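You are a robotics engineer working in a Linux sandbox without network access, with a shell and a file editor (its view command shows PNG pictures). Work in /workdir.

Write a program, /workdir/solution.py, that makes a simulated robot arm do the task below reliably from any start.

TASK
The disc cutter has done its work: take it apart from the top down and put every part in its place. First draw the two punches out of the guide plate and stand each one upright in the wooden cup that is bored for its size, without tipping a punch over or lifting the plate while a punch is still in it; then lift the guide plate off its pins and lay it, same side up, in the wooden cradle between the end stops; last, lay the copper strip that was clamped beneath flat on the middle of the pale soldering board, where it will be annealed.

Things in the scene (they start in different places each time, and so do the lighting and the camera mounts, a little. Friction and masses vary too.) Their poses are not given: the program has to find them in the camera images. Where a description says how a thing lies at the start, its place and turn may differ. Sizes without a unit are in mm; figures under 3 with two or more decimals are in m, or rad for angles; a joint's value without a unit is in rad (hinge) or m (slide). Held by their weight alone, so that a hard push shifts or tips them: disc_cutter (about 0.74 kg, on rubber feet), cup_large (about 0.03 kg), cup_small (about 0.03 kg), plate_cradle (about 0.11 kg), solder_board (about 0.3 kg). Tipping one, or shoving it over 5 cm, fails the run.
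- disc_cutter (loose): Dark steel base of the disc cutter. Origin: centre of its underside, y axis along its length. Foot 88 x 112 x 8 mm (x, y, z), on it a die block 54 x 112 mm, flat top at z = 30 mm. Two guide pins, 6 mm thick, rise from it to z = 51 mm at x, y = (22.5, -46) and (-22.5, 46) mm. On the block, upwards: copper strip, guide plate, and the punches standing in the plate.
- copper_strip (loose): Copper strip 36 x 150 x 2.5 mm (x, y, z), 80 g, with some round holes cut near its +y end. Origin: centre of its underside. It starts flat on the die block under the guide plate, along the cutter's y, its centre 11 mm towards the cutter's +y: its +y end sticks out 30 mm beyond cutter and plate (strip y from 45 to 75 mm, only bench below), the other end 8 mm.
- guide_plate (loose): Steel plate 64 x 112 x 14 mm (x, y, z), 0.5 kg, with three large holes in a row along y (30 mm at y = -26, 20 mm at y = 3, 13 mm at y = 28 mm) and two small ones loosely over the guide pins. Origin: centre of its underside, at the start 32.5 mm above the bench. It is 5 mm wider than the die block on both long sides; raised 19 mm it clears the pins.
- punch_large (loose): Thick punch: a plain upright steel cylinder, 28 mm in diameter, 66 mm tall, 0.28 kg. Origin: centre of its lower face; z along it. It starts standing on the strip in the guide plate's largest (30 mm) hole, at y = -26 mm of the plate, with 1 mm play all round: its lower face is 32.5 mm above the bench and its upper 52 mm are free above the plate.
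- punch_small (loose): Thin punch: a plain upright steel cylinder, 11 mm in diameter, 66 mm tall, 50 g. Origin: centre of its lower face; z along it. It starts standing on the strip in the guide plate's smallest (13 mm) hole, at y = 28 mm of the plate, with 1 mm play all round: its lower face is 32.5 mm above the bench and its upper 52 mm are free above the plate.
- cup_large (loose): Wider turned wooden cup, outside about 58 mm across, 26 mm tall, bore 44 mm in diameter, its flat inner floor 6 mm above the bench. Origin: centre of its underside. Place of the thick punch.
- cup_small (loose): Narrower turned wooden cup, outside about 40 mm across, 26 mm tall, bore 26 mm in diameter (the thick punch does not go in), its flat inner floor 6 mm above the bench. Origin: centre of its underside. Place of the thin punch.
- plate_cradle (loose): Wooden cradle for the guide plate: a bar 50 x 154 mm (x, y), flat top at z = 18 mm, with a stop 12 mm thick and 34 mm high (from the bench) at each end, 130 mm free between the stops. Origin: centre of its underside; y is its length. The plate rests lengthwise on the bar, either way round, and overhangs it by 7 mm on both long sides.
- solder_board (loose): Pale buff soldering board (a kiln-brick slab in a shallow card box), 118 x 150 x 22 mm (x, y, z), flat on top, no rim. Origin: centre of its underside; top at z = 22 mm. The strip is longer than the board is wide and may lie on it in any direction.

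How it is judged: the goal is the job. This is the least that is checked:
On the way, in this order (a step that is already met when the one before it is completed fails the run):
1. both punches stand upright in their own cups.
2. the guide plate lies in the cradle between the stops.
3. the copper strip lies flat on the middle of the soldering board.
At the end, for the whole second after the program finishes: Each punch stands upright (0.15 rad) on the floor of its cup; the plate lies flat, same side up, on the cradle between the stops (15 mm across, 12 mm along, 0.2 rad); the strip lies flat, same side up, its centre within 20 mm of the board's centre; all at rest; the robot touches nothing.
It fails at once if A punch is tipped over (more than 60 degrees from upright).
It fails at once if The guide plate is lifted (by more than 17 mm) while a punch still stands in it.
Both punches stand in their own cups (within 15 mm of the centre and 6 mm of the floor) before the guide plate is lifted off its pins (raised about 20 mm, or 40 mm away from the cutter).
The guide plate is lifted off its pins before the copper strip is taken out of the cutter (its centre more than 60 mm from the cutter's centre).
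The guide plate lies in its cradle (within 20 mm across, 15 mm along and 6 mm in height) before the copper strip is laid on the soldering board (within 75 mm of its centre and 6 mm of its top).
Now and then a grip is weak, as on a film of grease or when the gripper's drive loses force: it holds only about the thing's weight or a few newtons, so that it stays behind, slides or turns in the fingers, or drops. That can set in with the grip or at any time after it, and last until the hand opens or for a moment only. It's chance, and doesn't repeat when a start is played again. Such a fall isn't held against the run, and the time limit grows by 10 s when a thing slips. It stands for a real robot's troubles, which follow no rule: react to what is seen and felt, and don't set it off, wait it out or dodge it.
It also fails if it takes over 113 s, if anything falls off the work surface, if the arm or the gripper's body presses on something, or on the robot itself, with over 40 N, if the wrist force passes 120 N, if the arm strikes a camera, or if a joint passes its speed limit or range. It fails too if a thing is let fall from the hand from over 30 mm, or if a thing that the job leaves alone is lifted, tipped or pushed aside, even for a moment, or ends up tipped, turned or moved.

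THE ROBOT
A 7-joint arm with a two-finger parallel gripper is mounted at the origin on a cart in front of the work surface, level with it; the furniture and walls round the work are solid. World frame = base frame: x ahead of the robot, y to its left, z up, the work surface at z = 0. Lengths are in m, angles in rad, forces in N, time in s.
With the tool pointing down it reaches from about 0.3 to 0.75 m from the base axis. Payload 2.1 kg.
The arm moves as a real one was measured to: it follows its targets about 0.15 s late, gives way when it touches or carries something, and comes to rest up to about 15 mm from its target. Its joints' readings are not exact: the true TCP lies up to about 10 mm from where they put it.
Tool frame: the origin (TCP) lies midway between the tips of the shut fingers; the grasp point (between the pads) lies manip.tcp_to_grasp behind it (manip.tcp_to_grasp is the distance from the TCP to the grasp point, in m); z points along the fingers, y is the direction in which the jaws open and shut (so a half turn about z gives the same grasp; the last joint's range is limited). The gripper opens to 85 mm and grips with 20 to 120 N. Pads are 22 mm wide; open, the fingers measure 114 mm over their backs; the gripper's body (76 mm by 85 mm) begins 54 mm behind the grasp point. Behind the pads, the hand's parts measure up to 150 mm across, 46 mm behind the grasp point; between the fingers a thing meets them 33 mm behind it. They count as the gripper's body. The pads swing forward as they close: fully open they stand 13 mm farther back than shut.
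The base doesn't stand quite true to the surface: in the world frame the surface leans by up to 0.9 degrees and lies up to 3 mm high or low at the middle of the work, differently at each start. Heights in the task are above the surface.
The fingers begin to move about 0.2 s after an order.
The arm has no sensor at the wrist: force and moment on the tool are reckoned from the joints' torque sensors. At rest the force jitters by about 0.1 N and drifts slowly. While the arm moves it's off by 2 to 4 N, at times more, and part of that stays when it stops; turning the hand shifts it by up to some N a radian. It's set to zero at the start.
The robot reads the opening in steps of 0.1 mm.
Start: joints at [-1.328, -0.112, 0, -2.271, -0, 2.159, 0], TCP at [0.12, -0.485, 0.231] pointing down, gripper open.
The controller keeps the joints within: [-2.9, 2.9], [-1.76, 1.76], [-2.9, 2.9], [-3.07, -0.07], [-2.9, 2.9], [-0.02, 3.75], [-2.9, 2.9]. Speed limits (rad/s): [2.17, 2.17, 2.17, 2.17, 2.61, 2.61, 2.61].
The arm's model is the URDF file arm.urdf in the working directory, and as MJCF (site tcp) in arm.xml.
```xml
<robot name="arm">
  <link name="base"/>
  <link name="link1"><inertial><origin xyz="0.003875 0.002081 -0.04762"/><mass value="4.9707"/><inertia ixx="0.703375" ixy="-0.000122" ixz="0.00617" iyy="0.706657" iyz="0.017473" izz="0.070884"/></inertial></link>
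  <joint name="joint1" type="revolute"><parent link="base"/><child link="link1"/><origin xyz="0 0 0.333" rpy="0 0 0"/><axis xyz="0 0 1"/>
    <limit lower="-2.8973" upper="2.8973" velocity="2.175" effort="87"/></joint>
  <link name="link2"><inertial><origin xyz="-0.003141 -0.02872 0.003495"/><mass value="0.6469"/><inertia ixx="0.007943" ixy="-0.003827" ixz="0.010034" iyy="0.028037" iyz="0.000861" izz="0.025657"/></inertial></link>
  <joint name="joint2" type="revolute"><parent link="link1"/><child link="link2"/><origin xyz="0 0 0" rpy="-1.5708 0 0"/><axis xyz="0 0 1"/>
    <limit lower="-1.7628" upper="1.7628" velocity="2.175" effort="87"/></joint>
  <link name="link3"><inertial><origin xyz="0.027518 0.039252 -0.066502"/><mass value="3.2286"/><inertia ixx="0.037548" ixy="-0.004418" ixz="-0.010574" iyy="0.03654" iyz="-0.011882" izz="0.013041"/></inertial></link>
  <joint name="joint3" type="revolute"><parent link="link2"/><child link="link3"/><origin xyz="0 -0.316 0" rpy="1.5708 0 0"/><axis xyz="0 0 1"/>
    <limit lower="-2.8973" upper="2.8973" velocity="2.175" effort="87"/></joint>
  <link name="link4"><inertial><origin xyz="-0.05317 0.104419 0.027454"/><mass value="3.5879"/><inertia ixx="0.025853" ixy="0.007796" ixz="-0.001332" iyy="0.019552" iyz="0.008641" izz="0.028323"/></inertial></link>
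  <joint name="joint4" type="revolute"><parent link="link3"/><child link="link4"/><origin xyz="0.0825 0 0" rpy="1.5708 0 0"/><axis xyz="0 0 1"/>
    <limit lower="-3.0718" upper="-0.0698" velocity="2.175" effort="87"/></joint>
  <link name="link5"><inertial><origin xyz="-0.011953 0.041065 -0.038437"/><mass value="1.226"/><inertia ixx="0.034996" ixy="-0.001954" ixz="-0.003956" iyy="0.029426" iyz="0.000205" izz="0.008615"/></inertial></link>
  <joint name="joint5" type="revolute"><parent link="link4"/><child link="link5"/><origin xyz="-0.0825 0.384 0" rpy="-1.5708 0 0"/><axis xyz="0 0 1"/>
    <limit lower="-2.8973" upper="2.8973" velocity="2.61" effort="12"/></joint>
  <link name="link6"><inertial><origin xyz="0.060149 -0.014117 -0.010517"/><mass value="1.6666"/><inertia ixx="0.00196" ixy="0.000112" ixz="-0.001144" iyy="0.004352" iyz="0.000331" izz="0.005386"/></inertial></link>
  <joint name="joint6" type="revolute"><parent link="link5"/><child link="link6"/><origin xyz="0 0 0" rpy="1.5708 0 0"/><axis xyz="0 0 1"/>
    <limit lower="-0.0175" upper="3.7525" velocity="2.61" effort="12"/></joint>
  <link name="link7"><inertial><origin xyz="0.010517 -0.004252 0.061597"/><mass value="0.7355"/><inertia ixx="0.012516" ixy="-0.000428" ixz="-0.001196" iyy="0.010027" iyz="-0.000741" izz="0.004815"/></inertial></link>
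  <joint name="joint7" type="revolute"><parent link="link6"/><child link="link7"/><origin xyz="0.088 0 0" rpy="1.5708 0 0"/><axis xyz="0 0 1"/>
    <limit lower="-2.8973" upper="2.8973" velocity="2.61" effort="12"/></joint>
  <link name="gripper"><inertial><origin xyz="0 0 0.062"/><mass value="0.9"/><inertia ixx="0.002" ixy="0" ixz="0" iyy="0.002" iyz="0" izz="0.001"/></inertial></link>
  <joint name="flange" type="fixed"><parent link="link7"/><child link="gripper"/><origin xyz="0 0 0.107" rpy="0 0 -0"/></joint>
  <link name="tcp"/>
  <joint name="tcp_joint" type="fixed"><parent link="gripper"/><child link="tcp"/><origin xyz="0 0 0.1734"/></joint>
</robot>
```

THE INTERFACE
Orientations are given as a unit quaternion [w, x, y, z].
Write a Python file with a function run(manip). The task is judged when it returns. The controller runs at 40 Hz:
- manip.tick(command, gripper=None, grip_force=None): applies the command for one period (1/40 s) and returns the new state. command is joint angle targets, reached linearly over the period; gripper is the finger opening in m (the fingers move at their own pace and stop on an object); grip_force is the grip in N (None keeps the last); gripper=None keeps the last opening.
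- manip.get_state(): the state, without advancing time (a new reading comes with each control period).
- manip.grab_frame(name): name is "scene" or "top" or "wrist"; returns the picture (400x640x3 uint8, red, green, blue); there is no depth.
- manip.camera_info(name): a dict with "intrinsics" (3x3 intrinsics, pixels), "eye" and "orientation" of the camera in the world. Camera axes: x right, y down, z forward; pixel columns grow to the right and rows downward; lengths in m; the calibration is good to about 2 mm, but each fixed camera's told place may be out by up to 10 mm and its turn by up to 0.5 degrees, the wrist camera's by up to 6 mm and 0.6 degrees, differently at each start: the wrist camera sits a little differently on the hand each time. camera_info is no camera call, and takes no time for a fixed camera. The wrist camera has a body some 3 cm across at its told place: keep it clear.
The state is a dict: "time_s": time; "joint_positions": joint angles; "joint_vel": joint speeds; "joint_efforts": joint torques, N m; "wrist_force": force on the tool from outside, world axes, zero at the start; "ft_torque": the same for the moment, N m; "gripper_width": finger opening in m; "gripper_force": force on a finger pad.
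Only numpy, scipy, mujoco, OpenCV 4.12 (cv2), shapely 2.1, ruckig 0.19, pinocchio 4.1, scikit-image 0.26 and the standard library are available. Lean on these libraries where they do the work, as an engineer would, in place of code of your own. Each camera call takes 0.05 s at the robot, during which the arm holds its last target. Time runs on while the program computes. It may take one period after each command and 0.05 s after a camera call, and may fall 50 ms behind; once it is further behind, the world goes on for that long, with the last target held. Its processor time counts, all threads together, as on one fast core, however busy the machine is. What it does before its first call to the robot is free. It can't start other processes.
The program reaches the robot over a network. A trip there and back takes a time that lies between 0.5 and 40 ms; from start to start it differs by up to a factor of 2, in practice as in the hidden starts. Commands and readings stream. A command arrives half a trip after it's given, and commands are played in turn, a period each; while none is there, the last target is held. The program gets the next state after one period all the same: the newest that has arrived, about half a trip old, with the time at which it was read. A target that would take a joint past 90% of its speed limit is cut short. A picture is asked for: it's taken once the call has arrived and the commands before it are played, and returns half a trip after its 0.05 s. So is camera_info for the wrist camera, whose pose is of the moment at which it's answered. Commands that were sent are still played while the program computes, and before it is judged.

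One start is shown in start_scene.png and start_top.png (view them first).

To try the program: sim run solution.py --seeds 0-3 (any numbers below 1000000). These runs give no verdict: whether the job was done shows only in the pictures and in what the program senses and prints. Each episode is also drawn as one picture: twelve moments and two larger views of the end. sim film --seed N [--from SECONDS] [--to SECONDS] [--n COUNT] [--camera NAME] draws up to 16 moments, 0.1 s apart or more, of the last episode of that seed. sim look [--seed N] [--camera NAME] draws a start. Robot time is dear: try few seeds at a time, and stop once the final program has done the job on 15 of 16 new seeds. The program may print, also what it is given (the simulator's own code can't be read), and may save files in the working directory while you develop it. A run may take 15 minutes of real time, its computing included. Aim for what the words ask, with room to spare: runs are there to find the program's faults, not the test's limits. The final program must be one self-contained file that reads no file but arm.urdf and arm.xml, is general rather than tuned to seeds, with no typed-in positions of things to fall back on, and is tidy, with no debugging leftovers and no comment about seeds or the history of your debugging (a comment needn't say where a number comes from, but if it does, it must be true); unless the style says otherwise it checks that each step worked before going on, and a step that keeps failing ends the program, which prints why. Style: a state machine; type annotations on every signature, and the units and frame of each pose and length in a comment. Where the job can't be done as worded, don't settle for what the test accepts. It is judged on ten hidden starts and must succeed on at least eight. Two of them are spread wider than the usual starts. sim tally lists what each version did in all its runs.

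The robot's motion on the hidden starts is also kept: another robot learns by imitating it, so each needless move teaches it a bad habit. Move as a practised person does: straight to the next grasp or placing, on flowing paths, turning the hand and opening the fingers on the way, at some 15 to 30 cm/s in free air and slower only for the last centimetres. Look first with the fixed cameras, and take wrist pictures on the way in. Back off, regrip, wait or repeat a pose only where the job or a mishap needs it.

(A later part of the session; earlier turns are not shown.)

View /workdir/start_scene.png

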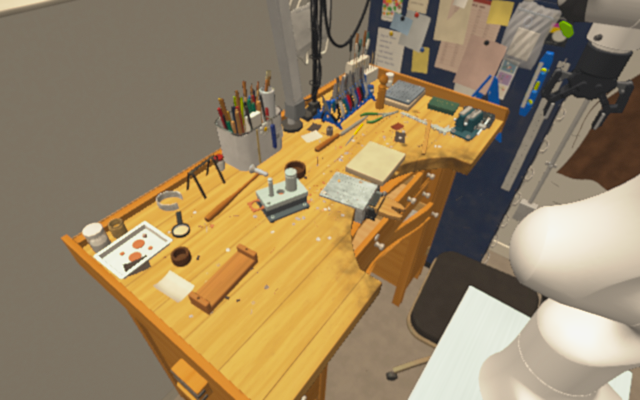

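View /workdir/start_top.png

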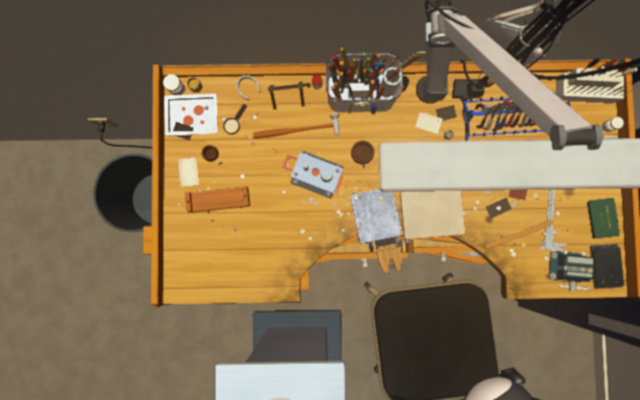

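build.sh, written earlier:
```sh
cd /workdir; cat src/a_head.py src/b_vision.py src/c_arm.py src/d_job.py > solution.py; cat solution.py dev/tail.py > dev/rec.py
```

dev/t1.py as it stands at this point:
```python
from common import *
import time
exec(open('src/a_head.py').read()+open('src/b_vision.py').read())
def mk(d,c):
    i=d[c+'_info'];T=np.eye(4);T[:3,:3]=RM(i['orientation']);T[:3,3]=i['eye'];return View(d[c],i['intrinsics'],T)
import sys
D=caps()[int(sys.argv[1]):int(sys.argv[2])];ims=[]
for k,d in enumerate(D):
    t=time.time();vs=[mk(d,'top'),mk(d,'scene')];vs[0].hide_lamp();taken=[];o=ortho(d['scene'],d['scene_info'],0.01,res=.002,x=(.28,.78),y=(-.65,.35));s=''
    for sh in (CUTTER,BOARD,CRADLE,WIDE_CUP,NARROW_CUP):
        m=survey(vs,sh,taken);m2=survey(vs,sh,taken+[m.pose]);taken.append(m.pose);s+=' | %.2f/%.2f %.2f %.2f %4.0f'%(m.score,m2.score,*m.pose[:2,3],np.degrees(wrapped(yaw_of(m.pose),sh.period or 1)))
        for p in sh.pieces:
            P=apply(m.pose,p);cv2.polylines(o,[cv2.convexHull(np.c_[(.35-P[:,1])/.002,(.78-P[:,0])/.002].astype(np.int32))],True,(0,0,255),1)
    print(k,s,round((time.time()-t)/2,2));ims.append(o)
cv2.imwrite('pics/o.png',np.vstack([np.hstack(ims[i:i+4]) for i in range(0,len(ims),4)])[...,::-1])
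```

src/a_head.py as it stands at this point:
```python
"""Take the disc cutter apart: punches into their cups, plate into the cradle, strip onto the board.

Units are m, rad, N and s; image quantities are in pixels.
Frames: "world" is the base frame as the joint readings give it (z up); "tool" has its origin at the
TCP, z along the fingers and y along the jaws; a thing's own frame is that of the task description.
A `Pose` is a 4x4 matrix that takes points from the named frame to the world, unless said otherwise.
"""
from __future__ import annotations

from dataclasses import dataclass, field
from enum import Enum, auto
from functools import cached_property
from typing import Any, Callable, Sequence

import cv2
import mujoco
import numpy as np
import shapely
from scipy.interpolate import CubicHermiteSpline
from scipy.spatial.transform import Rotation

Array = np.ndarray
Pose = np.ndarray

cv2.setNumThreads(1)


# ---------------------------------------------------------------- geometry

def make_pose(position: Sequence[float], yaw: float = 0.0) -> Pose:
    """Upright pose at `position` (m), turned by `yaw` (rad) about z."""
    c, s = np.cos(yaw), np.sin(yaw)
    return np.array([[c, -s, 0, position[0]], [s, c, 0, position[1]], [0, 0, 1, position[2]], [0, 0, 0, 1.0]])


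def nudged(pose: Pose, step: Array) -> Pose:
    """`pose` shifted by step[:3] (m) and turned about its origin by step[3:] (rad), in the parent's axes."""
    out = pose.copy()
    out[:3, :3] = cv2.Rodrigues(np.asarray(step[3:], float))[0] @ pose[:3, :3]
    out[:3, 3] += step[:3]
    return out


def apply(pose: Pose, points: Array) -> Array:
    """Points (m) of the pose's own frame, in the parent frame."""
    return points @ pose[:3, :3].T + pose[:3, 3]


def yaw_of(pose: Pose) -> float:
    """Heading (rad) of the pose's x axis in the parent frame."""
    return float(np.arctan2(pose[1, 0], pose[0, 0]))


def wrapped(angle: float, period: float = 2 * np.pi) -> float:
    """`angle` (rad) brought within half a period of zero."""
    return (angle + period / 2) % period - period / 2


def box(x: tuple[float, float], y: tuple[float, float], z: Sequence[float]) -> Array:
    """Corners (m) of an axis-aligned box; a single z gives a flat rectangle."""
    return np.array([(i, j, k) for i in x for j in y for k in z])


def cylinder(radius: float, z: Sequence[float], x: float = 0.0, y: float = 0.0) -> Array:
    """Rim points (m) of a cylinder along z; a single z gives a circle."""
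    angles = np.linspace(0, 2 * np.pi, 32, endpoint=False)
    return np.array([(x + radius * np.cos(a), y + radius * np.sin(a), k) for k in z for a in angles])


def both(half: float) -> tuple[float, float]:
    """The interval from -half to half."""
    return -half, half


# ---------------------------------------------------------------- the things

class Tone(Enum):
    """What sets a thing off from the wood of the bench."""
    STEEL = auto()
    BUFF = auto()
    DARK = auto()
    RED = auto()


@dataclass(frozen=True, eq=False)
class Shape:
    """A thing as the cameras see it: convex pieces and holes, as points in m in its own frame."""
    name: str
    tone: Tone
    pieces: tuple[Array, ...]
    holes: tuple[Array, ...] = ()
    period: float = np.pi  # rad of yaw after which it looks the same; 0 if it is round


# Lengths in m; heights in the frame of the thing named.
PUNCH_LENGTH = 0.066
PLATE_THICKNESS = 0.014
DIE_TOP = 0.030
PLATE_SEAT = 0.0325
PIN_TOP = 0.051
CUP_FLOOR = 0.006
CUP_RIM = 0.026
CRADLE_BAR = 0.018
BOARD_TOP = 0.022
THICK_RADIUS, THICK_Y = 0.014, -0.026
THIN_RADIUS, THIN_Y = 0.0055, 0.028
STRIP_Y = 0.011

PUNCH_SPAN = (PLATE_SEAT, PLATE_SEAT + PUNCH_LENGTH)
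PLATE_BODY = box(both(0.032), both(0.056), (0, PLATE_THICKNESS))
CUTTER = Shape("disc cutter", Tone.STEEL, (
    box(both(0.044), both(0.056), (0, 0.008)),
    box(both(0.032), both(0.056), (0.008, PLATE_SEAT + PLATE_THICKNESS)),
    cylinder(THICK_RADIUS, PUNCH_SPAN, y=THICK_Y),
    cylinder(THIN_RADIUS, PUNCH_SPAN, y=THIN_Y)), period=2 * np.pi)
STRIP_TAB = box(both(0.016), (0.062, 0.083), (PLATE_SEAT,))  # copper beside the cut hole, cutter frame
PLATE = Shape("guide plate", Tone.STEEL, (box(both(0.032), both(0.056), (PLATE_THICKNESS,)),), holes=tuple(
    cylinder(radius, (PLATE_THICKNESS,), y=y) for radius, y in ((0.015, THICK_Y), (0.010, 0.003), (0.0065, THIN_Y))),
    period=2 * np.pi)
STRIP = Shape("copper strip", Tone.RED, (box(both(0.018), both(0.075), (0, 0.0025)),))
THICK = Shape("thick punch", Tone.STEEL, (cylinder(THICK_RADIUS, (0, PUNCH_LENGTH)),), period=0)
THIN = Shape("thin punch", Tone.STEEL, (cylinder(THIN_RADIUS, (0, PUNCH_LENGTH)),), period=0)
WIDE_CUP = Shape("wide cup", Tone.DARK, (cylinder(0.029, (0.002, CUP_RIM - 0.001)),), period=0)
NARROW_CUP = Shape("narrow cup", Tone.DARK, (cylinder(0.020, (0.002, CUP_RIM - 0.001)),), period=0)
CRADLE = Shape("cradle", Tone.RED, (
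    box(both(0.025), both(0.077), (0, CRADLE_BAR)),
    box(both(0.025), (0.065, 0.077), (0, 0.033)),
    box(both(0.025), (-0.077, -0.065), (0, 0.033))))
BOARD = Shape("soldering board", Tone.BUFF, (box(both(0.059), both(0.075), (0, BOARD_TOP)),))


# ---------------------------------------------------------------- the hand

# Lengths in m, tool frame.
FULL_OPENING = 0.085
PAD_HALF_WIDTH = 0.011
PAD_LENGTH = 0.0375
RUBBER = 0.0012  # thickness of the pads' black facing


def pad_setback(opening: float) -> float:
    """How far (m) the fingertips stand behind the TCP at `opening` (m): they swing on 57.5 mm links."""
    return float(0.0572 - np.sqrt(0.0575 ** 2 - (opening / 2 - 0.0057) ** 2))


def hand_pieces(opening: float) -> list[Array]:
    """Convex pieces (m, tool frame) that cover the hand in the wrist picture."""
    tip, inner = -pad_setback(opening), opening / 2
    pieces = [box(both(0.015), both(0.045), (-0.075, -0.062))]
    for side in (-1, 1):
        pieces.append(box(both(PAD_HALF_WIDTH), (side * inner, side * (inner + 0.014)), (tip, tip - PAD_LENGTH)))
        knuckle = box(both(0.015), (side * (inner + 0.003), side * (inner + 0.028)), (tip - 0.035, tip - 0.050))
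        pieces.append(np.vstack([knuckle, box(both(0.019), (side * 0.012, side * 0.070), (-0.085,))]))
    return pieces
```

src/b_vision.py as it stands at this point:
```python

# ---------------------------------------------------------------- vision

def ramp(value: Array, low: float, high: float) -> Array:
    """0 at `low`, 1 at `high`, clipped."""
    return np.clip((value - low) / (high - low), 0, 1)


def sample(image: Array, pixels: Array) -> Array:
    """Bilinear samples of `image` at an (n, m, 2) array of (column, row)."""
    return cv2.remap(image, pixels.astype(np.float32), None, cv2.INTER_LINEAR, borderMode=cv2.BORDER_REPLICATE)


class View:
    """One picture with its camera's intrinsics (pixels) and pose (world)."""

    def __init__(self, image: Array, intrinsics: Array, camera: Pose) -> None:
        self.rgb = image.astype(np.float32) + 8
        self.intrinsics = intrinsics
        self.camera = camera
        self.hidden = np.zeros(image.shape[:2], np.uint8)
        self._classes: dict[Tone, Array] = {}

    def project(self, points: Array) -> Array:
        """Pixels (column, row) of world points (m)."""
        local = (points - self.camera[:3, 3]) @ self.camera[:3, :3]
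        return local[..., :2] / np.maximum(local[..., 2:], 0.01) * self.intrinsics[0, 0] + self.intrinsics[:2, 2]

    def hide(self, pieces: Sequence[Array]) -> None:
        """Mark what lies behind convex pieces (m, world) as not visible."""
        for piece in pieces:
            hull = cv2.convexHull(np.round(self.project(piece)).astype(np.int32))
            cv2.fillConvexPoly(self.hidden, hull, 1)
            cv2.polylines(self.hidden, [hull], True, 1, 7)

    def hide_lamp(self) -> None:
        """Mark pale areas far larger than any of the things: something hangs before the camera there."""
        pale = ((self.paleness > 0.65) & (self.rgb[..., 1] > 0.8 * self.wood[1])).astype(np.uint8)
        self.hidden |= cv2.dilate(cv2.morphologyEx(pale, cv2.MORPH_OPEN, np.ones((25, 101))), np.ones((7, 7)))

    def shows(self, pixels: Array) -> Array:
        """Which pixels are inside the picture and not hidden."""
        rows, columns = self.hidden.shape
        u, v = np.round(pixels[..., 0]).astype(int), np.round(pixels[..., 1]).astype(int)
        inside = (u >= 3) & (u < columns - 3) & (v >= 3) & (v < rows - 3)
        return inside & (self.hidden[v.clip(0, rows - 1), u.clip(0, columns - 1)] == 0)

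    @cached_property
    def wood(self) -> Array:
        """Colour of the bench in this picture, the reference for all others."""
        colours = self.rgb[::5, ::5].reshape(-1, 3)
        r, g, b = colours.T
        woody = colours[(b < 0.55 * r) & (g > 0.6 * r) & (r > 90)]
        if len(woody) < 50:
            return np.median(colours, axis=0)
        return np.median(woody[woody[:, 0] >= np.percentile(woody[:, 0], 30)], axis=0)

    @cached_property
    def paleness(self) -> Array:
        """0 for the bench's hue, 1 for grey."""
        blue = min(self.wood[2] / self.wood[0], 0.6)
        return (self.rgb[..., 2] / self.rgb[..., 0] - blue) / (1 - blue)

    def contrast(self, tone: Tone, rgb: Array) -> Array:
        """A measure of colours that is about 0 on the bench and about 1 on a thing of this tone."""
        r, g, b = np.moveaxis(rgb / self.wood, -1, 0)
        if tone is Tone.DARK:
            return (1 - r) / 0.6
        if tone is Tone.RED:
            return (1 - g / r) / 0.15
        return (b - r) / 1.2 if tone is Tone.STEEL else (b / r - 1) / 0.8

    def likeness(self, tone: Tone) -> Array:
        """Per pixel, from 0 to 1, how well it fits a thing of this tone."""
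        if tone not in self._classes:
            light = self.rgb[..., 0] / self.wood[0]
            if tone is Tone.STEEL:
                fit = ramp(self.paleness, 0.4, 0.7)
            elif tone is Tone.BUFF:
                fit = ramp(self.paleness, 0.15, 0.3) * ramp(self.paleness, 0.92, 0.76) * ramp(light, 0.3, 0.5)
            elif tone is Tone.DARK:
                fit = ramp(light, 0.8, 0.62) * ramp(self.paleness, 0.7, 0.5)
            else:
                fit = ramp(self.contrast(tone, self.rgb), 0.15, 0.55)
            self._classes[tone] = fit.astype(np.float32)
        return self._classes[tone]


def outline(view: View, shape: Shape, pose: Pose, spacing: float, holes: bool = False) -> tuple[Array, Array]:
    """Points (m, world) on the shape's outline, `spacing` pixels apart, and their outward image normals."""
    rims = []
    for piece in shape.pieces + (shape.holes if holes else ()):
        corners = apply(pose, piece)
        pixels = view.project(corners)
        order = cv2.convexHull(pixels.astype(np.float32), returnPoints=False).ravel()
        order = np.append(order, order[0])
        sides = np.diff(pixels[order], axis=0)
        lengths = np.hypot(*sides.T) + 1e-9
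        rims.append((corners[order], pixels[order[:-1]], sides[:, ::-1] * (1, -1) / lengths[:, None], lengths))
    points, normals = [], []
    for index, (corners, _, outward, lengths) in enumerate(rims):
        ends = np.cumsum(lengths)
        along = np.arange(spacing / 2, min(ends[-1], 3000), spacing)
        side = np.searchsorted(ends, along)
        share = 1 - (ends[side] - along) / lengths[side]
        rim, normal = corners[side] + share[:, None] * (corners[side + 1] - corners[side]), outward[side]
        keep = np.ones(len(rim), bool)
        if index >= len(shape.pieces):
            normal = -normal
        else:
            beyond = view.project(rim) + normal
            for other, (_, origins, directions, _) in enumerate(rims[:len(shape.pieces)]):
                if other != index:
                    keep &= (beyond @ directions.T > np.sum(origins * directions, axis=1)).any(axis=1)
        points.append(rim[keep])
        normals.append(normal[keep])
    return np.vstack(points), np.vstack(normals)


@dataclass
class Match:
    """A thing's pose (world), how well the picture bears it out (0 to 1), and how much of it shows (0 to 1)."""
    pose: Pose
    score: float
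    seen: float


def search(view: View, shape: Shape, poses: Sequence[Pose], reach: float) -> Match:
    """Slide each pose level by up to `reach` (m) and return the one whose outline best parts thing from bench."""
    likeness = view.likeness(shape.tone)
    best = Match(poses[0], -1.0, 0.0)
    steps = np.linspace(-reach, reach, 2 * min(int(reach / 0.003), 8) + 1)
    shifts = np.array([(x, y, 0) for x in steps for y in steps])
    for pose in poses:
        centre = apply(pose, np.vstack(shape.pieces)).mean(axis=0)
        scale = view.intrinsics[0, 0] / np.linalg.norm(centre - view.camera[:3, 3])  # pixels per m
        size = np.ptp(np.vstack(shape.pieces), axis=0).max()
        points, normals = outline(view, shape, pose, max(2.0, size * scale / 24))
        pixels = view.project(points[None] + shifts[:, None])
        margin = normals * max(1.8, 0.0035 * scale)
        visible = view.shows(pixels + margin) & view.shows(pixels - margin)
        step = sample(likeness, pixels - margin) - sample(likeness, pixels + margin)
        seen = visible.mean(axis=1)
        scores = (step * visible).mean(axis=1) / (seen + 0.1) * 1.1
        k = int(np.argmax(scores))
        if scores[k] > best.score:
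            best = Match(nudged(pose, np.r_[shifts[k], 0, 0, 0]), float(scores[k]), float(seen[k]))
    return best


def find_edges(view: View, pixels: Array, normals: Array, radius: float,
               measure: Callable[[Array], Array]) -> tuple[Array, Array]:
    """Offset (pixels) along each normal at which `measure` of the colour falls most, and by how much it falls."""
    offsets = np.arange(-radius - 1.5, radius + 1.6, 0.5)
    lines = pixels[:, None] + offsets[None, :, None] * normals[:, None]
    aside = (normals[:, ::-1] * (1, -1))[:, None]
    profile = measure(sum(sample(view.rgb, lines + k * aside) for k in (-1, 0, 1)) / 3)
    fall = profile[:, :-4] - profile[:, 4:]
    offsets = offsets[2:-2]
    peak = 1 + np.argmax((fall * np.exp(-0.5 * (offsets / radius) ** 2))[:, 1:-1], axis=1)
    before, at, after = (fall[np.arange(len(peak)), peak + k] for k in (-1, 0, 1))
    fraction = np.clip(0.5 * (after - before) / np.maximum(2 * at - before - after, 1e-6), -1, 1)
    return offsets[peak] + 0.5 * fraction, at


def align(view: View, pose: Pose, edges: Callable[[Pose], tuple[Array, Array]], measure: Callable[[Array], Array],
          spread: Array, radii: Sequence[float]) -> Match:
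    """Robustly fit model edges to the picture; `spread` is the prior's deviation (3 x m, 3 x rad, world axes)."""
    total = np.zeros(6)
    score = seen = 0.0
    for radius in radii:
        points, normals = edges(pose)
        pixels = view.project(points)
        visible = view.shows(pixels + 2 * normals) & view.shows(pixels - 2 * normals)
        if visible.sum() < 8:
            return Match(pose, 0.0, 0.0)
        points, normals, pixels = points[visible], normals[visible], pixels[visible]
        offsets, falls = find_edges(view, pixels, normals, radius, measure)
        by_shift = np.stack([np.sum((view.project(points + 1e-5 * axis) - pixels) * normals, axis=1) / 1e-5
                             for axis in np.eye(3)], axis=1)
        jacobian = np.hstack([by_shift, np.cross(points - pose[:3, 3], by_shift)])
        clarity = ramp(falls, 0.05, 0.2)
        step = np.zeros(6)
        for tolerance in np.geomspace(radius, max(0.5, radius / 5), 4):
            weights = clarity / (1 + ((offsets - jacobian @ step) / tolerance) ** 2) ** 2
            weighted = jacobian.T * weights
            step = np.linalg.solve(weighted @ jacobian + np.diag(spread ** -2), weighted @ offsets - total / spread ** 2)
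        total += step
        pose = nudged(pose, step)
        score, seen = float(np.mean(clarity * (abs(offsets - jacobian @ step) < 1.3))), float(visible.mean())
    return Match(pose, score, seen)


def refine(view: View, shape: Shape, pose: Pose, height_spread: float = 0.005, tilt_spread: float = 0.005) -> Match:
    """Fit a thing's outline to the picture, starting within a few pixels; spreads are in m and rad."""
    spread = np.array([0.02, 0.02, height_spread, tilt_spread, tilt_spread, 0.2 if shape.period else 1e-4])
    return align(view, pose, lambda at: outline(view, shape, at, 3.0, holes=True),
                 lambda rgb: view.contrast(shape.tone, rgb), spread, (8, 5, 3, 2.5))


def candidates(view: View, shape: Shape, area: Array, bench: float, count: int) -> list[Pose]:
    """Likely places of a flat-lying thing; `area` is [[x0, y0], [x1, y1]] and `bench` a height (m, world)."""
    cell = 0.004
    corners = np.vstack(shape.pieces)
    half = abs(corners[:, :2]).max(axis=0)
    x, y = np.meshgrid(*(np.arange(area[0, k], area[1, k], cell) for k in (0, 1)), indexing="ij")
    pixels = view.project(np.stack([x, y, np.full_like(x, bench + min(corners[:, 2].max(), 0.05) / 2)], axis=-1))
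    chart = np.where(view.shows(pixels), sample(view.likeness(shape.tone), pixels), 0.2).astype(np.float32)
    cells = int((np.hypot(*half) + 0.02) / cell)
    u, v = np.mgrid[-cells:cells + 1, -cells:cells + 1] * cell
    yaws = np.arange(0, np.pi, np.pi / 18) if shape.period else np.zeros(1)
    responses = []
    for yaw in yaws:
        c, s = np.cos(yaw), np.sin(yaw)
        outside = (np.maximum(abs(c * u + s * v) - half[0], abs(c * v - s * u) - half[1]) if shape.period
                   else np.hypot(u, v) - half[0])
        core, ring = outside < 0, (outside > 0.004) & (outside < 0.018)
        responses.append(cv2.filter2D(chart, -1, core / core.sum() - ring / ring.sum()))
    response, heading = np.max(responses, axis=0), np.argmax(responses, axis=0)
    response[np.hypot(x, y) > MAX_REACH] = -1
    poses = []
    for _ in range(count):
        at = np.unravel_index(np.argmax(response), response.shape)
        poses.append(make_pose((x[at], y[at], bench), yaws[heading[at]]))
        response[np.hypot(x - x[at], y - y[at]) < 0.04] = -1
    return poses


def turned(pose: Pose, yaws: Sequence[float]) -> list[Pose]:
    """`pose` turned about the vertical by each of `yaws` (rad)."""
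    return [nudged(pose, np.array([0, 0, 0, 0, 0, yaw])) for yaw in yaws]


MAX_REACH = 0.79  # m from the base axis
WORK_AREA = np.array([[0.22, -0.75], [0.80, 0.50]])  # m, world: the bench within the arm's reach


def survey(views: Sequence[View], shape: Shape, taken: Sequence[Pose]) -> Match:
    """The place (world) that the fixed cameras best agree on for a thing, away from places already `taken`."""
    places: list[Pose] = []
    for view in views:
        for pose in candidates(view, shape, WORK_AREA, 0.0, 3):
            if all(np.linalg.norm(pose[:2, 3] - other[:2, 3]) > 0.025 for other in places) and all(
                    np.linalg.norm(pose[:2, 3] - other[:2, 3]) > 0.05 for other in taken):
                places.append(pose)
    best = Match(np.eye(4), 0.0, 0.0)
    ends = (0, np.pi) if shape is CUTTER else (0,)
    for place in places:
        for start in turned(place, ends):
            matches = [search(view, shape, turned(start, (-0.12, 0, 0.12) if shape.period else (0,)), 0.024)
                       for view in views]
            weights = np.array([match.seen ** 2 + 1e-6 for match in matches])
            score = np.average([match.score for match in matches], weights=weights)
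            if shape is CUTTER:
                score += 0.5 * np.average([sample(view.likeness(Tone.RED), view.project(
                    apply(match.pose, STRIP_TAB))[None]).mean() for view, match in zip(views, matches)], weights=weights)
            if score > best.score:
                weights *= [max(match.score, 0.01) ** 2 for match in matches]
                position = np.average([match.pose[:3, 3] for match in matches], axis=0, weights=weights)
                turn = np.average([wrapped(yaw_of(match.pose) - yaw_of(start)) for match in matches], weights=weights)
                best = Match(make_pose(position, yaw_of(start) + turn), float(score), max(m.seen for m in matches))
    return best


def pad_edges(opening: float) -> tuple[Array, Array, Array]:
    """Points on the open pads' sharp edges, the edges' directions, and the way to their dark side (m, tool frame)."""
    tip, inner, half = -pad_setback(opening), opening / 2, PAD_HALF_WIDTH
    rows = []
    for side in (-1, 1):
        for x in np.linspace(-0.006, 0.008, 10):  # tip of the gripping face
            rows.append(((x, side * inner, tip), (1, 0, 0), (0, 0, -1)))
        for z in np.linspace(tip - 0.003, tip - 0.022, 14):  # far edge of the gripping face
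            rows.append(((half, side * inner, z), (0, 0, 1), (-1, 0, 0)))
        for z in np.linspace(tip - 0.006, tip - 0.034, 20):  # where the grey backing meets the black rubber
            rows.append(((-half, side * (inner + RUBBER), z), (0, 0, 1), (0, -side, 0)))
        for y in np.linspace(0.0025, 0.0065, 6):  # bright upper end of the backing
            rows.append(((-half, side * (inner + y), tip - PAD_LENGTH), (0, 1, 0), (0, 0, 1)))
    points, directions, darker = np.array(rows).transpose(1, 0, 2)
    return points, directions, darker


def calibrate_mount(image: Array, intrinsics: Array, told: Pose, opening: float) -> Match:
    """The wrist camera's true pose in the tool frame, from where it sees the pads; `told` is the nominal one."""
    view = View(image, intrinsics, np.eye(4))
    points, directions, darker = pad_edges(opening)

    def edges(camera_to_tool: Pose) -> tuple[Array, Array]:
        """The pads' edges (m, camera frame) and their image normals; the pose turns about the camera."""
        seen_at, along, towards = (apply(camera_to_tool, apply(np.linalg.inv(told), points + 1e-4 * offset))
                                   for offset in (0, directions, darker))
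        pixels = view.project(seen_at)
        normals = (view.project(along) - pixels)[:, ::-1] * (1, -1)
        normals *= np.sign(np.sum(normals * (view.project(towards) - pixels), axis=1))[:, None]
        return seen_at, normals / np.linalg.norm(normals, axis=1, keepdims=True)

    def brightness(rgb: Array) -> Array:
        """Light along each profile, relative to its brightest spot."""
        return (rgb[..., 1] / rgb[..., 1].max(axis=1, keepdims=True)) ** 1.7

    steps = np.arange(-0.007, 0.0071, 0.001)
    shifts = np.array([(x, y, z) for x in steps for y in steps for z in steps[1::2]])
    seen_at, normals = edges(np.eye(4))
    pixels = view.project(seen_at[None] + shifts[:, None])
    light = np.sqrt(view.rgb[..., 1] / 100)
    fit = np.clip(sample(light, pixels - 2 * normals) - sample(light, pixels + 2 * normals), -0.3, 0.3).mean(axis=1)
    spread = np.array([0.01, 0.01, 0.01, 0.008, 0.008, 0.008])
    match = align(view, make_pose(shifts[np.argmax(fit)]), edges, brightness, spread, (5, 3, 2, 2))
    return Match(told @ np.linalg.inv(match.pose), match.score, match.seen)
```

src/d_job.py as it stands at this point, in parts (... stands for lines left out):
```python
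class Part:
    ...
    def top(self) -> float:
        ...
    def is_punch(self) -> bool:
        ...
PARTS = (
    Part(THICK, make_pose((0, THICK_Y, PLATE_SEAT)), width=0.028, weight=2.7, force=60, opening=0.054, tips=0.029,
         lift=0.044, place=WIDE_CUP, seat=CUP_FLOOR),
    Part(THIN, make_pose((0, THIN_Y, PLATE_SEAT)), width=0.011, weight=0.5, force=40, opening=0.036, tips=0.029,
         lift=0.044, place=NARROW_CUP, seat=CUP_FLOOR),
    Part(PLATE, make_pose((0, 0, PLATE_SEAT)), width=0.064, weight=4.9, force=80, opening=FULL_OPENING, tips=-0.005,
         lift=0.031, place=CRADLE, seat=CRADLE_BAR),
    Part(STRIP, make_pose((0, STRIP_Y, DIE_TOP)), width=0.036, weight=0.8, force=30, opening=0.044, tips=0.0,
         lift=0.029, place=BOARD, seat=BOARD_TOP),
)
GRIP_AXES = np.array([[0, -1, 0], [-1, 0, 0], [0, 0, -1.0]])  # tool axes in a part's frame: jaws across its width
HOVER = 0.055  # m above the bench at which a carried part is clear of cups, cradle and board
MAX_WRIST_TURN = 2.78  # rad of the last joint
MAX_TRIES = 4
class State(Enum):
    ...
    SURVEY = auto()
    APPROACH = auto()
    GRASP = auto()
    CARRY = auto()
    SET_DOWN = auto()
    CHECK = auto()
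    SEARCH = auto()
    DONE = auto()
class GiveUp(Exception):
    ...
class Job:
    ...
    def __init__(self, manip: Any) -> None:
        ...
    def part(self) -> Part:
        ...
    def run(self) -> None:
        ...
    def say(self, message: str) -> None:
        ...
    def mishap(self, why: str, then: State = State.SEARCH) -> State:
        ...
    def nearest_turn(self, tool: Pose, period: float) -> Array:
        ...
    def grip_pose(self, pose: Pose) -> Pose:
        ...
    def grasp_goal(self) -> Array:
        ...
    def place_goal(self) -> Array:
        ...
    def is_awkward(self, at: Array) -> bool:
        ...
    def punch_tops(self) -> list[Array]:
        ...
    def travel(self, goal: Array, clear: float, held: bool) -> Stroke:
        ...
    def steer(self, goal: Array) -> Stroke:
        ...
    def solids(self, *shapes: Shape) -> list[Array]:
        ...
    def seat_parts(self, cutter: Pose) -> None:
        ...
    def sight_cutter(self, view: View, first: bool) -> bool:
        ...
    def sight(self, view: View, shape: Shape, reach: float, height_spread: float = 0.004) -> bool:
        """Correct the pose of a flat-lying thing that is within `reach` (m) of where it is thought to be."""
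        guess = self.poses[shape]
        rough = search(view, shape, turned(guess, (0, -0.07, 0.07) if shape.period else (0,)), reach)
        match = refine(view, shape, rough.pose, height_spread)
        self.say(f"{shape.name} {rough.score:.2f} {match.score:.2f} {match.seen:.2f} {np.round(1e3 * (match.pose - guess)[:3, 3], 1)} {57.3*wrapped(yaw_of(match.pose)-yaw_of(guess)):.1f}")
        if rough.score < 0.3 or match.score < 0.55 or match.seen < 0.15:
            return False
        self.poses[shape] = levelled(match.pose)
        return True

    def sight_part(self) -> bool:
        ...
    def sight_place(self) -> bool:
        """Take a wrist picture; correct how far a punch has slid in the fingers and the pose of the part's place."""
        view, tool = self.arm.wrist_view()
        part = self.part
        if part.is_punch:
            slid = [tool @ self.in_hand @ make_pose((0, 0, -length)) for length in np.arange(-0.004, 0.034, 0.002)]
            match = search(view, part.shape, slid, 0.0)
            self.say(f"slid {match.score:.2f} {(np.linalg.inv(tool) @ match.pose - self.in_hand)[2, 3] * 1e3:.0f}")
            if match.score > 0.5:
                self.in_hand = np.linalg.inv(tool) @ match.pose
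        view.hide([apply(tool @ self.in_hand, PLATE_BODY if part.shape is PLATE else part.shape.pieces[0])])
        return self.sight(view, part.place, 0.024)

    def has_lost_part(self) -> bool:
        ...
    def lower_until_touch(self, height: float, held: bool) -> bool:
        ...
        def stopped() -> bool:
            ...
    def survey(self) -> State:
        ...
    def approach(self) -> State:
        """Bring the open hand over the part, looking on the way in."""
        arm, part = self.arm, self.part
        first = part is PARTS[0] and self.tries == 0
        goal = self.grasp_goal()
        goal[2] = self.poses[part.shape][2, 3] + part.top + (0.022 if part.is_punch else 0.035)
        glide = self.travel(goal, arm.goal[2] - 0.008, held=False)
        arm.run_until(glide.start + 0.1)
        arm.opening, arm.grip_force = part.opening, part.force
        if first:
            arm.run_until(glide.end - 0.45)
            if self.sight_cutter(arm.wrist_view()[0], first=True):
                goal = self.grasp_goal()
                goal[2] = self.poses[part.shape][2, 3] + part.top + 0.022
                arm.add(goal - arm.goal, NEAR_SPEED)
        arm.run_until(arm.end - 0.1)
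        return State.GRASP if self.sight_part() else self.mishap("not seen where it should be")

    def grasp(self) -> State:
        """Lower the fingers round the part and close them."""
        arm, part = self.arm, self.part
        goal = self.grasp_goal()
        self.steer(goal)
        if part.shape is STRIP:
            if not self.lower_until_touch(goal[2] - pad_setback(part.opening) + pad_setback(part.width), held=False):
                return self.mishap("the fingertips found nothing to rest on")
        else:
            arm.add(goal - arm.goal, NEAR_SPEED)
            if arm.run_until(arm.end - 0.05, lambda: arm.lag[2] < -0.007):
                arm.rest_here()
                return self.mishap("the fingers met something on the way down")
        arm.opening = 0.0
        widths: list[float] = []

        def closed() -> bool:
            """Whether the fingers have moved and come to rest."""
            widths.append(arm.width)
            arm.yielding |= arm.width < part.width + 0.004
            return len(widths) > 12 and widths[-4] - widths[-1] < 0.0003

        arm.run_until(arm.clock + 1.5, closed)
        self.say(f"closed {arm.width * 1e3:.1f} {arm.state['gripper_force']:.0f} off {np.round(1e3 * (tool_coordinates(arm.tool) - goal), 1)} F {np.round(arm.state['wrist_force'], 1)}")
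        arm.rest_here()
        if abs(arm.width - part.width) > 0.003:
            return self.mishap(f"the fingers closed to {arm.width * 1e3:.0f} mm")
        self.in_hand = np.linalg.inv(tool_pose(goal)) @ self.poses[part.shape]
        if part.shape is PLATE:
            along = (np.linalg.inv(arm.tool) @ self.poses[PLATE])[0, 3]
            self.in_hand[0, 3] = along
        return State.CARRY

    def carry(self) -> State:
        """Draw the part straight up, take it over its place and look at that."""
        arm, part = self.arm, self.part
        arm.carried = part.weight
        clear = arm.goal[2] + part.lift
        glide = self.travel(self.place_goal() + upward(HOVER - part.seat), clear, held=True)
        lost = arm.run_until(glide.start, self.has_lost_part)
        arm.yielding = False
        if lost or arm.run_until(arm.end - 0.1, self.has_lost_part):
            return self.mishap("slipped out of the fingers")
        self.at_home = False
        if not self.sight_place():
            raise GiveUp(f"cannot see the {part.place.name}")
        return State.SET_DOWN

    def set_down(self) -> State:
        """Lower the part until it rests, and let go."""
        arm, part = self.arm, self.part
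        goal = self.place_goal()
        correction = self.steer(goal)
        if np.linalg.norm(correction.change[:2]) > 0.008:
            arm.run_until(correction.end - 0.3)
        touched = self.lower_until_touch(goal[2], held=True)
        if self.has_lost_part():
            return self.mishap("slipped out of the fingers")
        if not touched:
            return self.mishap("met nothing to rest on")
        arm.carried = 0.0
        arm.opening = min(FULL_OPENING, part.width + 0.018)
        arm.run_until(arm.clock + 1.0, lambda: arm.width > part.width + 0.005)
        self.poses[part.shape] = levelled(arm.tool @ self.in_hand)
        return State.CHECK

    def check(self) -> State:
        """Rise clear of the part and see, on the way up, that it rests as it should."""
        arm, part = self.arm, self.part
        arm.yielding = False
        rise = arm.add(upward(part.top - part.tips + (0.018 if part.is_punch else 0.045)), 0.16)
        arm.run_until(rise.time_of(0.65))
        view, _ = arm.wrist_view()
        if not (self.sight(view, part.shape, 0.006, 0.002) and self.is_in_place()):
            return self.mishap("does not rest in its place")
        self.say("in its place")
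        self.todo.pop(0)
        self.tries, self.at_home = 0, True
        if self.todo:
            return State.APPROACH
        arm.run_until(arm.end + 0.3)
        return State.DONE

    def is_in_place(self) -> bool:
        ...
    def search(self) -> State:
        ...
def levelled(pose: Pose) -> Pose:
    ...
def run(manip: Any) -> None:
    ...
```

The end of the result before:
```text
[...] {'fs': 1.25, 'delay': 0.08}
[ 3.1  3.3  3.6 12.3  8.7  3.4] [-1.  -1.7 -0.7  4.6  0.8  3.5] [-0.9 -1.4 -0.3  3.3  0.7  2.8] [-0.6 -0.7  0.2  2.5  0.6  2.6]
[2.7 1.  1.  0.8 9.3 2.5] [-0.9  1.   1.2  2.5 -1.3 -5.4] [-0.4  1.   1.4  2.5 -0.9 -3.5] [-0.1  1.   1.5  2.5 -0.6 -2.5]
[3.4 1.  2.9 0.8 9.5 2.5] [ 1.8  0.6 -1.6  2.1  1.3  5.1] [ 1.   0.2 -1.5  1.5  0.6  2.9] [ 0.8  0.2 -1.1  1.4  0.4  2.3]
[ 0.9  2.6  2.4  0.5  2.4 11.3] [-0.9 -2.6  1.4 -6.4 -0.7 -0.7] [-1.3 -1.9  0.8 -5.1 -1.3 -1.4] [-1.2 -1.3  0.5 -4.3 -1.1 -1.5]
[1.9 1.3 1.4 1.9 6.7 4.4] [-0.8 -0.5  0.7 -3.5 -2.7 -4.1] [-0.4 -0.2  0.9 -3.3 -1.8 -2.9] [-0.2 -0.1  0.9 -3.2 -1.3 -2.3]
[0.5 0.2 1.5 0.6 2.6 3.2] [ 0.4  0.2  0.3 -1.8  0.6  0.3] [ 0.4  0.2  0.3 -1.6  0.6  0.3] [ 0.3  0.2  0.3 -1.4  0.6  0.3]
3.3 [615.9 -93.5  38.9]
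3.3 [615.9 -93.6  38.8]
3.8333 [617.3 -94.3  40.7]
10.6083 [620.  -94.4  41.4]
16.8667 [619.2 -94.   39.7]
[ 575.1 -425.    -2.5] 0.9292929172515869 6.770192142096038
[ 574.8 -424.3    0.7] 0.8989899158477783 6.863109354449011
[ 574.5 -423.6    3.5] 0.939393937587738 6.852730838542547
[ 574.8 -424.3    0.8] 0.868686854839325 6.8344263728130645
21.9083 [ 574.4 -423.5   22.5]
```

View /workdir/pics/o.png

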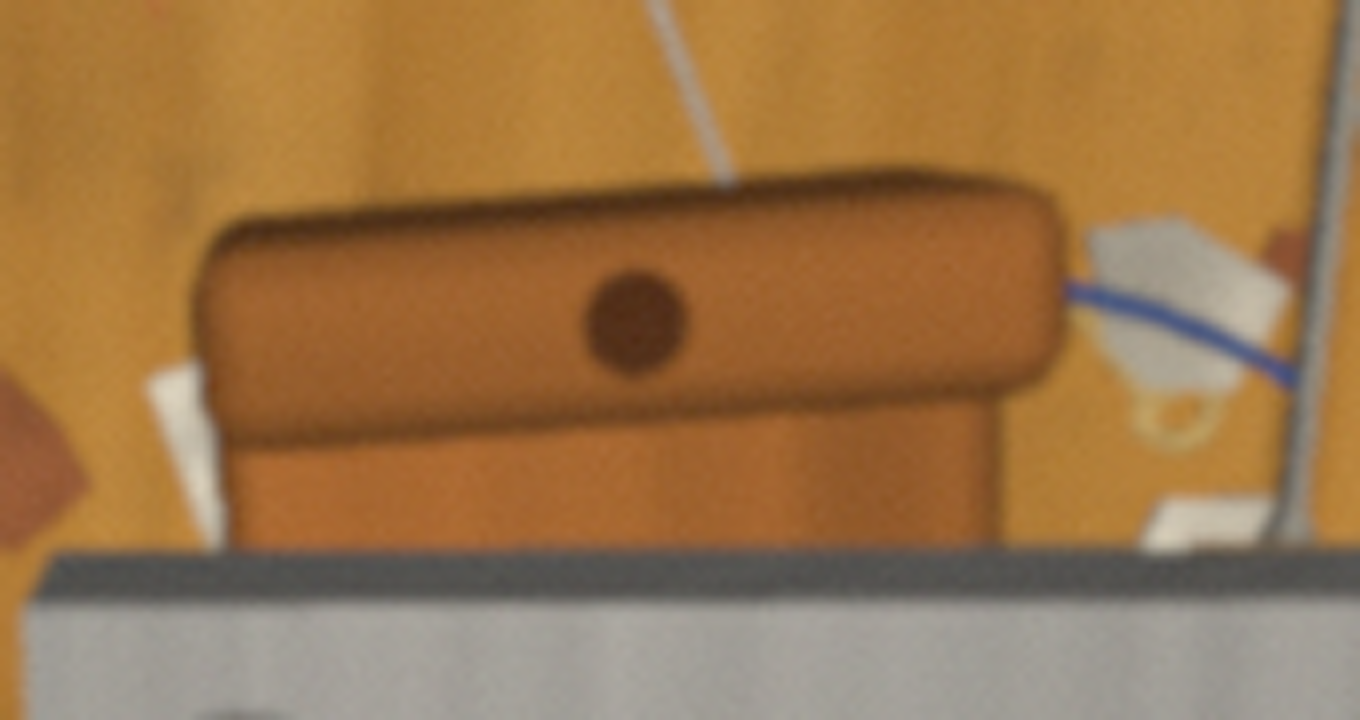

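```bash
cd /workdir; python - <<'E'
s=open('src/a_head.py').read()
s=s.replace('''CRADLE = Shape("cradle", Tone.RED, (
    box(both(0.025), both(0.077), (0, CRADLE_BAR)),
    box(both(0.025), (0.065, 0.077), (0, 0.033)),
    box(both(0.025), (-0.077, -0.065), (0, 0.033))))''','''CRADLE = Shape("cradle", Tone.RED, (  # 1 mm less all round, for its rounded edges
    box(both(0.024), both(0.076), (0, CRADLE_BAR)),
    box(both(0.024), (0.066, 0.076), (0, 0.033)),
    box(both(0.024), (-0.076, -0.066), (0, 0.033))))''')
open('src/a_head.py','w').write(s)
s=open('src/b_vision.py').read()
s=s.replace('''def refine(view: View, shape: Shape, pose: Pose, height_spread: float = 0.005, tilt_spread: float = 0.005) -> Match:
    """Fit a thing's outline to the picture, starting within a few pixels; spreads are in m and rad."""
    spread = np.array([0.02, 0.02, height_spread, tilt_spread, tilt_spread, 0.2 if shape.period else 1e-4])''','''def refine(view: View, shape: Shape, pose: Pose, height: float, tilt: float = 0.005, level: float = 0.02) -> Match:
    """Fit a thing's outline to the picture, starting within a few pixels. The last three arguments say how
    uncertain the pose is: in height (m), in tilt (rad) and sideways (m)."""
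    spread = np.array([level, level, height, tilt, tilt, 0.2 if shape.period else tilt])''')
open('src/b_vision.py','w').write(s)
s=open('src/d_job.py').read()
s=s.replace('''            match = search(view, part.shape, slid, 0.0)
''','''            match = refine(view, part.shape, search(view, part.shape, slid, 0.0).pose, 0.02, level=0.0003)
''').replace("np.arange(-0.004, 0.034, 0.002)","np.arange(0, 0.034, 0.004)")
s=s.replace("arm.run_until(arm.end - 0.1)","arm.run_until(arm.end - 0.25)").replace("arm.run_until(arm.end - 0.1, self.has_lost_part)","arm.run_until(arm.end - 0.25, self.has_lost_part)")
s=s.replace("arm.run_until(arm.end - 0.05, lambda","arm.run_until(arm.end - 0.12, lambda").replace("len(widths) > 12 and widths[-4]","len(widths) > 12 and widths[-3]")
s=s.replace("arm.width > part.width + 0.005","arm.width > part.width + 0.003").replace("rise.time_of(0.65)","rise.time_of(0.55)").replace("match.seen < 0.15","match.seen < 0.12")
s=s.replace("glide.end - 0.45","glide.end - 0.65")
open('src/d_job.py','w').write(s)
E
sh dev/build.sh; sim run dev/rec.py --seeds 1-4
```

```text
seed 1: ran (28.67 s, 0.61 s of it while the program computed)
  peaks (forces smoothed over 0.04 s; joint_speed as a share of its limit): {'wrist_N': 14.34, 'joint_speed': 0.36}
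  printed:
      3.3 s  thick punch: plate 1.00 0.62 [  4.9 -15.4   1.3] tilt [0.2 0.6]
      3.9 s  thick punch: plate 0.95 0.64 [ 2.4 -1.3  3.9] tilt [-0.  -0.7]
      5.0 s  thick punch: closed 26.7 59 off [-0.2  0.3  0.4  0.8  0.6 -1.4] F [ 0.7 -0.1  2.4]
      6.5 s  thick punch: slid 1.00 5
      6.5 s  thick punch: wide cup 0.94 1.00 0.59 [  3.8 -12.7   1.6] -0.0
      7.7 s  thick punch: touch True -2.5 lag [-0.2 -0.  -2.1]
      8.5 s  thick punch: thick punch 0.96 1.00 1.00 [ 0.5 -0.4 -0.5] -0.0
      8.5 s  thick punch: offset [ 0.6 -0.3 -3.3] 21.3
      8.5 s  thick punch: in its place
      9.7 s  thin punch: plate 0.98 0.61 [0.7 2.4 1.5] tilt [ 0.4 -0.8]
     10.9 s  thin punch: closed 9.6 40 off [-0.3 -0.5  0.6  1.2  0.1 -0.3] F [2.1 2.6 2.1]
     12.6 s  thin punch: slid 0.76 7
     12.6 s  thin punch: narrow cup 0.96 0.96 0.75 [ 9.1 -9.5 -4.6] 0.0
     13.6 s  thin punch: touch True 2.7 lag [ 0.2 -0.2 -2. ]
     14.4 s  thin punch: thin punch 0.86 0.78 1.00 [ 0.7 -0.3  0.7] -0.0
     14.4 s  thin punch: offset [ 0.4 -0.1  3.3] 21.0
     14.4 s  thin punch: in its place
     15.7 s  guide plate: plate 0.97 1.00 [-0.3 -0.  -1.9] tilt [ 0.3 -0.3]
     16.8 s  guide plate: closed 62.0 92 off [ 0.4  0.4  1.6 -0.9 -0.7  1.7] F [-0.1  0.9 -4.1]
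     18.5 s  guide plate: cradle 0.81 0.93 0.35 [ 3.8 -2.2  3.5] 0.1
     19.3 s  guide plate: touch True 2.3 lag [-0.9 -0.1 -2.3]
     20.1 s  guide plate: guide plate 0.93 0.97 0.78 [ 0.1 -0.3 -3.1] 0.3
     20.1 s  guide plate: offset [ 1.4 -0.5 -1.1] 0.2
     20.1 s  guide plate: in its place
     21.4 s  copper strip: copper strip 0.98 1.00 0.84 [-0.3 -0.5  0.7] 0.3
     22.4 s  copper strip: touch True -2.6 lag [ 0.3 -0.1 -2.2]
     22.8 s  copper strip: closed 34.3 30 off [-0.7 -0.4 -2.2 -1.7  0.4 -2.1] F [2.5 1.  3.7]
     25.2 s  copper strip: soldering board 0.87 0.98 0.43 [ -5.5 -13.3  -0.2] 0.7
     26.1 s  copper strip: touch True 3.9 lag [ 0.2 -0.1 -2.5]
     26.8 s  copper strip: copper strip 0.97 1.00 0.76 [-0.  -0.3 -1.6] -0.2
     26.8 s  copper strip: offset [-0.4  0.   2.1] -0.1
     26.8 s  copper strip: in its place
    done: all four parts are in their places
    data/run_26020581.pkl
seed 2: ran (28.39 s, 0.64 s of it while the program computed)
  peaks (forces smoothed over 0.04 s; joint_speed as a share of its limit): {'wrist_N': 13.28, 'joint_speed': 0.39}
  printed:
      3.1 s  thick punch: plate 0.99 0.42 [ -2.2 -13.2   4.2] tilt [-0.2  0.1]
      3.7 s  thick punch: plate 0.89 0.65 [ 2.4 -1.7  2.3] tilt [-0.4 -0.5]
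      4.8 s  thick punch: closed 26.7 59 off [-0.3  0.4  0.3 -0.4 -0.4 -1.7] F [ 1.5 -0.2  3. ]
      6.8 s  thick punch: slid 1.00 5
      6.8 s  thick punch: wide cup 0.97 0.89 0.73 [ 6.  -8.1 -2.2] -0.0
      7.8 s  thick punch: touch True 2.6 lag [ 0.1  0.1 -2.6]
      8.5 s  thick punch: thick punch 0.95 1.00 1.00 [ 0.2 -0.3  0.8] -0.0
      8.5 s  thick punch: offset [-0.1 -0.5  3.2] -18.1
      8.5 s  thick punch: in its place
      9.7 s  thin punch: plate 0.90 0.59 [1.8 0.8 1.2] tilt [-0.5 -1.2]
     10.8 s  thin punch: closed 9.7 40 off [-0.3 -0.4  0.7  2.7  0.   0.1] F [-0.6 -2.   0.9]
     12.6 s  thin punch: slid 0.95 5
     12.6 s  thin punch: narrow cup 0.94 0.90 0.62 [  5.4 -14.2   0.7] -0.0
     13.9 s  thin punch: touch True -3.3 lag [ 0.1 -0.3 -3. ]
     14.6 s  thin punch: thin punch 1.00 1.00 1.00 [-0.3 -0.7 -0.9] 0.0
     14.6 s  thin punch: offset [-0.4 -0.5 -4.3] -18.2
     14.6 s  thin punch: in its place
     15.8 s  guide plate: plate 0.94 1.00 [-1.7  0.2 -2.9] tilt [-0.4  0. ]
     17.0 s  guide plate: closed 62.2 92 off [ 0.4 -0.5  2.1 -2.1  0.5  1.7] F [-0.2 -1.9 -5.4]
     18.4 s  guide plate: cradle 0.86 0.92 0.37 [ 4.4 -3.1  1.7] -1.6
     19.4 s  guide plate: touch True 0.2 lag [-0.5 -0.4 -2.1]
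     20.1 s  guide plate: guide plate 0.96 0.72 0.78 [ 0.9  3.  -0.2] 0.3
     20.1 s  guide plate: offset [-0.4 -3.6 -0.2] 0.4
     20.1 s  guide plate: in its place
     21.2 s  copper strip: copper strip 0.98 0.99 0.84 [ 0.7 -0.5  0.4] 0.1
     22.2 s  copper strip: touch True -0.8 lag [ 0.7 -0.2 -2. ]
     22.6 s  copper strip: closed 34.3 31 off [ 1.3 -0.3 -0.5 -2.7  1.1  4.4] F [-1.1 -2.   2.4]
     24.8 s  copper strip: soldering board 0.74 0.96 0.43 [  3.9 -18.9  -6.7] 3.2
     25.8 s  copper strip: touch True 3.4 lag [ 0.1 -0.2 -2.3]
     26.5 s  copper strip: copper strip 0.97 1.00 0.76 [-0.   0.2 -0.9] -0.1
     26.5 s  copper strip: offset [-0.1  0.5  2.4] -0.1
     26.5 s  copper strip: in its place
    done: all four parts are in their places
    data/run_26023214.pkl
seed 3: ran (18.16 s, 0.49 s of it while the program computed)
  peaks (forces smoothed over 0.04 s; joint_speed as a share of its limit): {'wrist_N': 5.59, 'joint_speed': 0.36}
  printed:
      2.9 s  thick punch: plate 1.00 0.48 [-3.5 -4.2  1. ] tilt [-0.8  0.1]
      3.5 s  thick punch: plate 1.00 0.66 [ 2.5 -1.6  2.8] tilt [-0.3 -0.2]
      4.6 s  thick punch: closed 26.7 60 off [ 0.1  0.4  0.6  0.3  0.2 -0.7] F [-1.9 -1.3 -0.3]
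      6.2 s  thick punch: slid 0.94 6
      6.2 s  thick punch: wide cup 0.94 0.98 0.57 [  1.7 -13.4   1.9] -0.0
      7.4 s  thick punch: touch True -3.9 lag [ 0.1  0.1 -2.2]
      8.2 s  thick punch: thick punch 1.00 0.99 1.00 [0.1 0.  0.7] 0.0
      8.2 s  thick punch: offset [-0.1  0.  -3.6] 4.6
      8.2 s  thick punch: in its place
      9.5 s  thin punch: plate 1.00 0.62 [1.9 1.4 0.1] tilt [-0.3  0.2]
     10.7 s  thin punch: closed 9.7 40 off [-0.3 -0.6  0.7  1.2  0.1 -0.3] F [-1.5 -1.6  0.1]
     12.6 s  thin punch: slid 0.90 7
     12.6 s  thin punch: narrow cup 0.97 0.89 0.81 [ 8.5 -4.2 -3. ] -0.0
     13.6 s  thin punch: touch True 1.7 lag [ 0.4 -0.3 -2.6]
     14.4 s  thin punch: thin punch 0.97 0.48 1.00 [-1.4 -0.4 -0.1] -0.0
     14.4 s  thin punch: does not rest in its place
    giving up: lost
    data/run_26009608.pkl
seed 4: ran (28.84 s, 0.6 s of it while the program computed)
  peaks (forces smoothed over 0.04 s; joint_speed as a share of its limit): {'wrist_N': 10.14, 'joint_speed': 0.36}
  printed:
      3.1 s  thick punch: plate 1.00 0.33 [ 2.3 -9.9  5.9] tilt [-0.2  0.3]
      3.7 s  thick punch: plate 0.96 0.66 [ 3.8 -1.3  2.6] tilt [-0.3 -0.2]
      4.9 s  thick punch: closed 26.7 59 off [-0.2  0.8 -0.2  0.2 -0.5 -2. ] F [ 1.5  2.8 -0.2]
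      6.7 s  thick punch: slid 0.93 7
      6.7 s  thick punch: wide cup 0.95 1.00 0.64 [ 2.7 -5.8 -1.5] 0.0
      7.8 s  thick punch: touch True -3.2 lag [ 0.   0.2 -2.5]
      8.6 s  thick punch: thick punch 0.99 0.96 1.00 [ 0.5  0.1 -0.2] 0.0
      8.6 s  thick punch: offset [ 0.3 -0.1 -3.7] -18.3
      8.6 s  thick punch: in its place
     10.1 s  thin punch: plate 1.00 0.60 [ 2.4  1.  -1.3] tilt [-0.   0.4]
     11.2 s  thin punch: closed 9.7 40 off [-0.5 -0.6  0.3  1.3 -0.1 -0.2] F [0.8 3.4 2.6]
     12.7 s  thin punch: slid 1.00 7
     12.7 s  thin punch: narrow cup 0.97 1.00 0.81 [ 8.4 -7.2 -4.5] -0.0
     13.9 s  thin punch: touch True -1.8 lag [-0.  -0.8 -2.5]
     14.6 s  thin punch: thin punch 1.00 1.00 1.00 [0.3 0.1 0. ] 0.0
     14.6 s  thin punch: offset [ 0.3  0.8 -1.9] -18.4
     14.6 s  thin punch: in its place
     15.7 s  guide plate: plate 0.99 0.89 [-0.6  2.1 -0.6] tilt [-0.5 -0.4]
     16.9 s  guide plate: closed 62.2 91 off [ 0.1 -0.7  1.3  1.1  0.5  1.7] F [ 1.2  2.9 -4.1]
     18.6 s  guide plate: cradle 0.83 0.93 0.38 [7.9 0.3 2.6] 0.2
     19.6 s  guide plate: touch True -1.2 lag [-0.2 -0.7 -2.3]
     20.4 s  guide plate: guide plate 0.96 1.00 0.72 [ 0.2  0.2 -2.6] 0.0
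     20.4 s  guide plate: offset [-0.5 -1.1 -4. ] -0.2
     20.4 s  guide plate: in its place
     21.7 s  copper strip: copper strip 0.97 1.00 0.78 [-0.8 -0.   0.3] 0.2
     22.8 s  copper strip: touch True -1.0 lag [-0.   0.7 -2.4]
     23.1 s  copper strip: closed 34.3 30 off [ 2.1 -1.1 -0.7 -2.5  0.9  3.9] F [0.6 1.9 3.2]
     25.4 s  copper strip: soldering board 0.82 0.90 0.48 [ 0.   0.  -1.6] 0.8
     26.2 s  copper strip: touch True 4.0 lag [ 0.7  0.6 -2.2]
     27.0 s  copper strip: copper strip 0.94 1.00 0.72 [ 0.1  0.  -2.3] 0.1
     27.0 s  copper strip: offset [-0.8 -0.4  1.3] 0.1
     27.0 s  copper strip: in its place
    done: all four parts are in their places
    data/run_26019939.pkl
seed 1 drawn, picture: /workdir/pics/film_30_1.png
seed 2 drawn, picture: /workdir/pics/film_30_2.png
seed 3 drawn, picture: /workdir/pics/film_30_3.png
seed 4 drawn, picture: /workdir/pics/film_30_4.png
4 run
```

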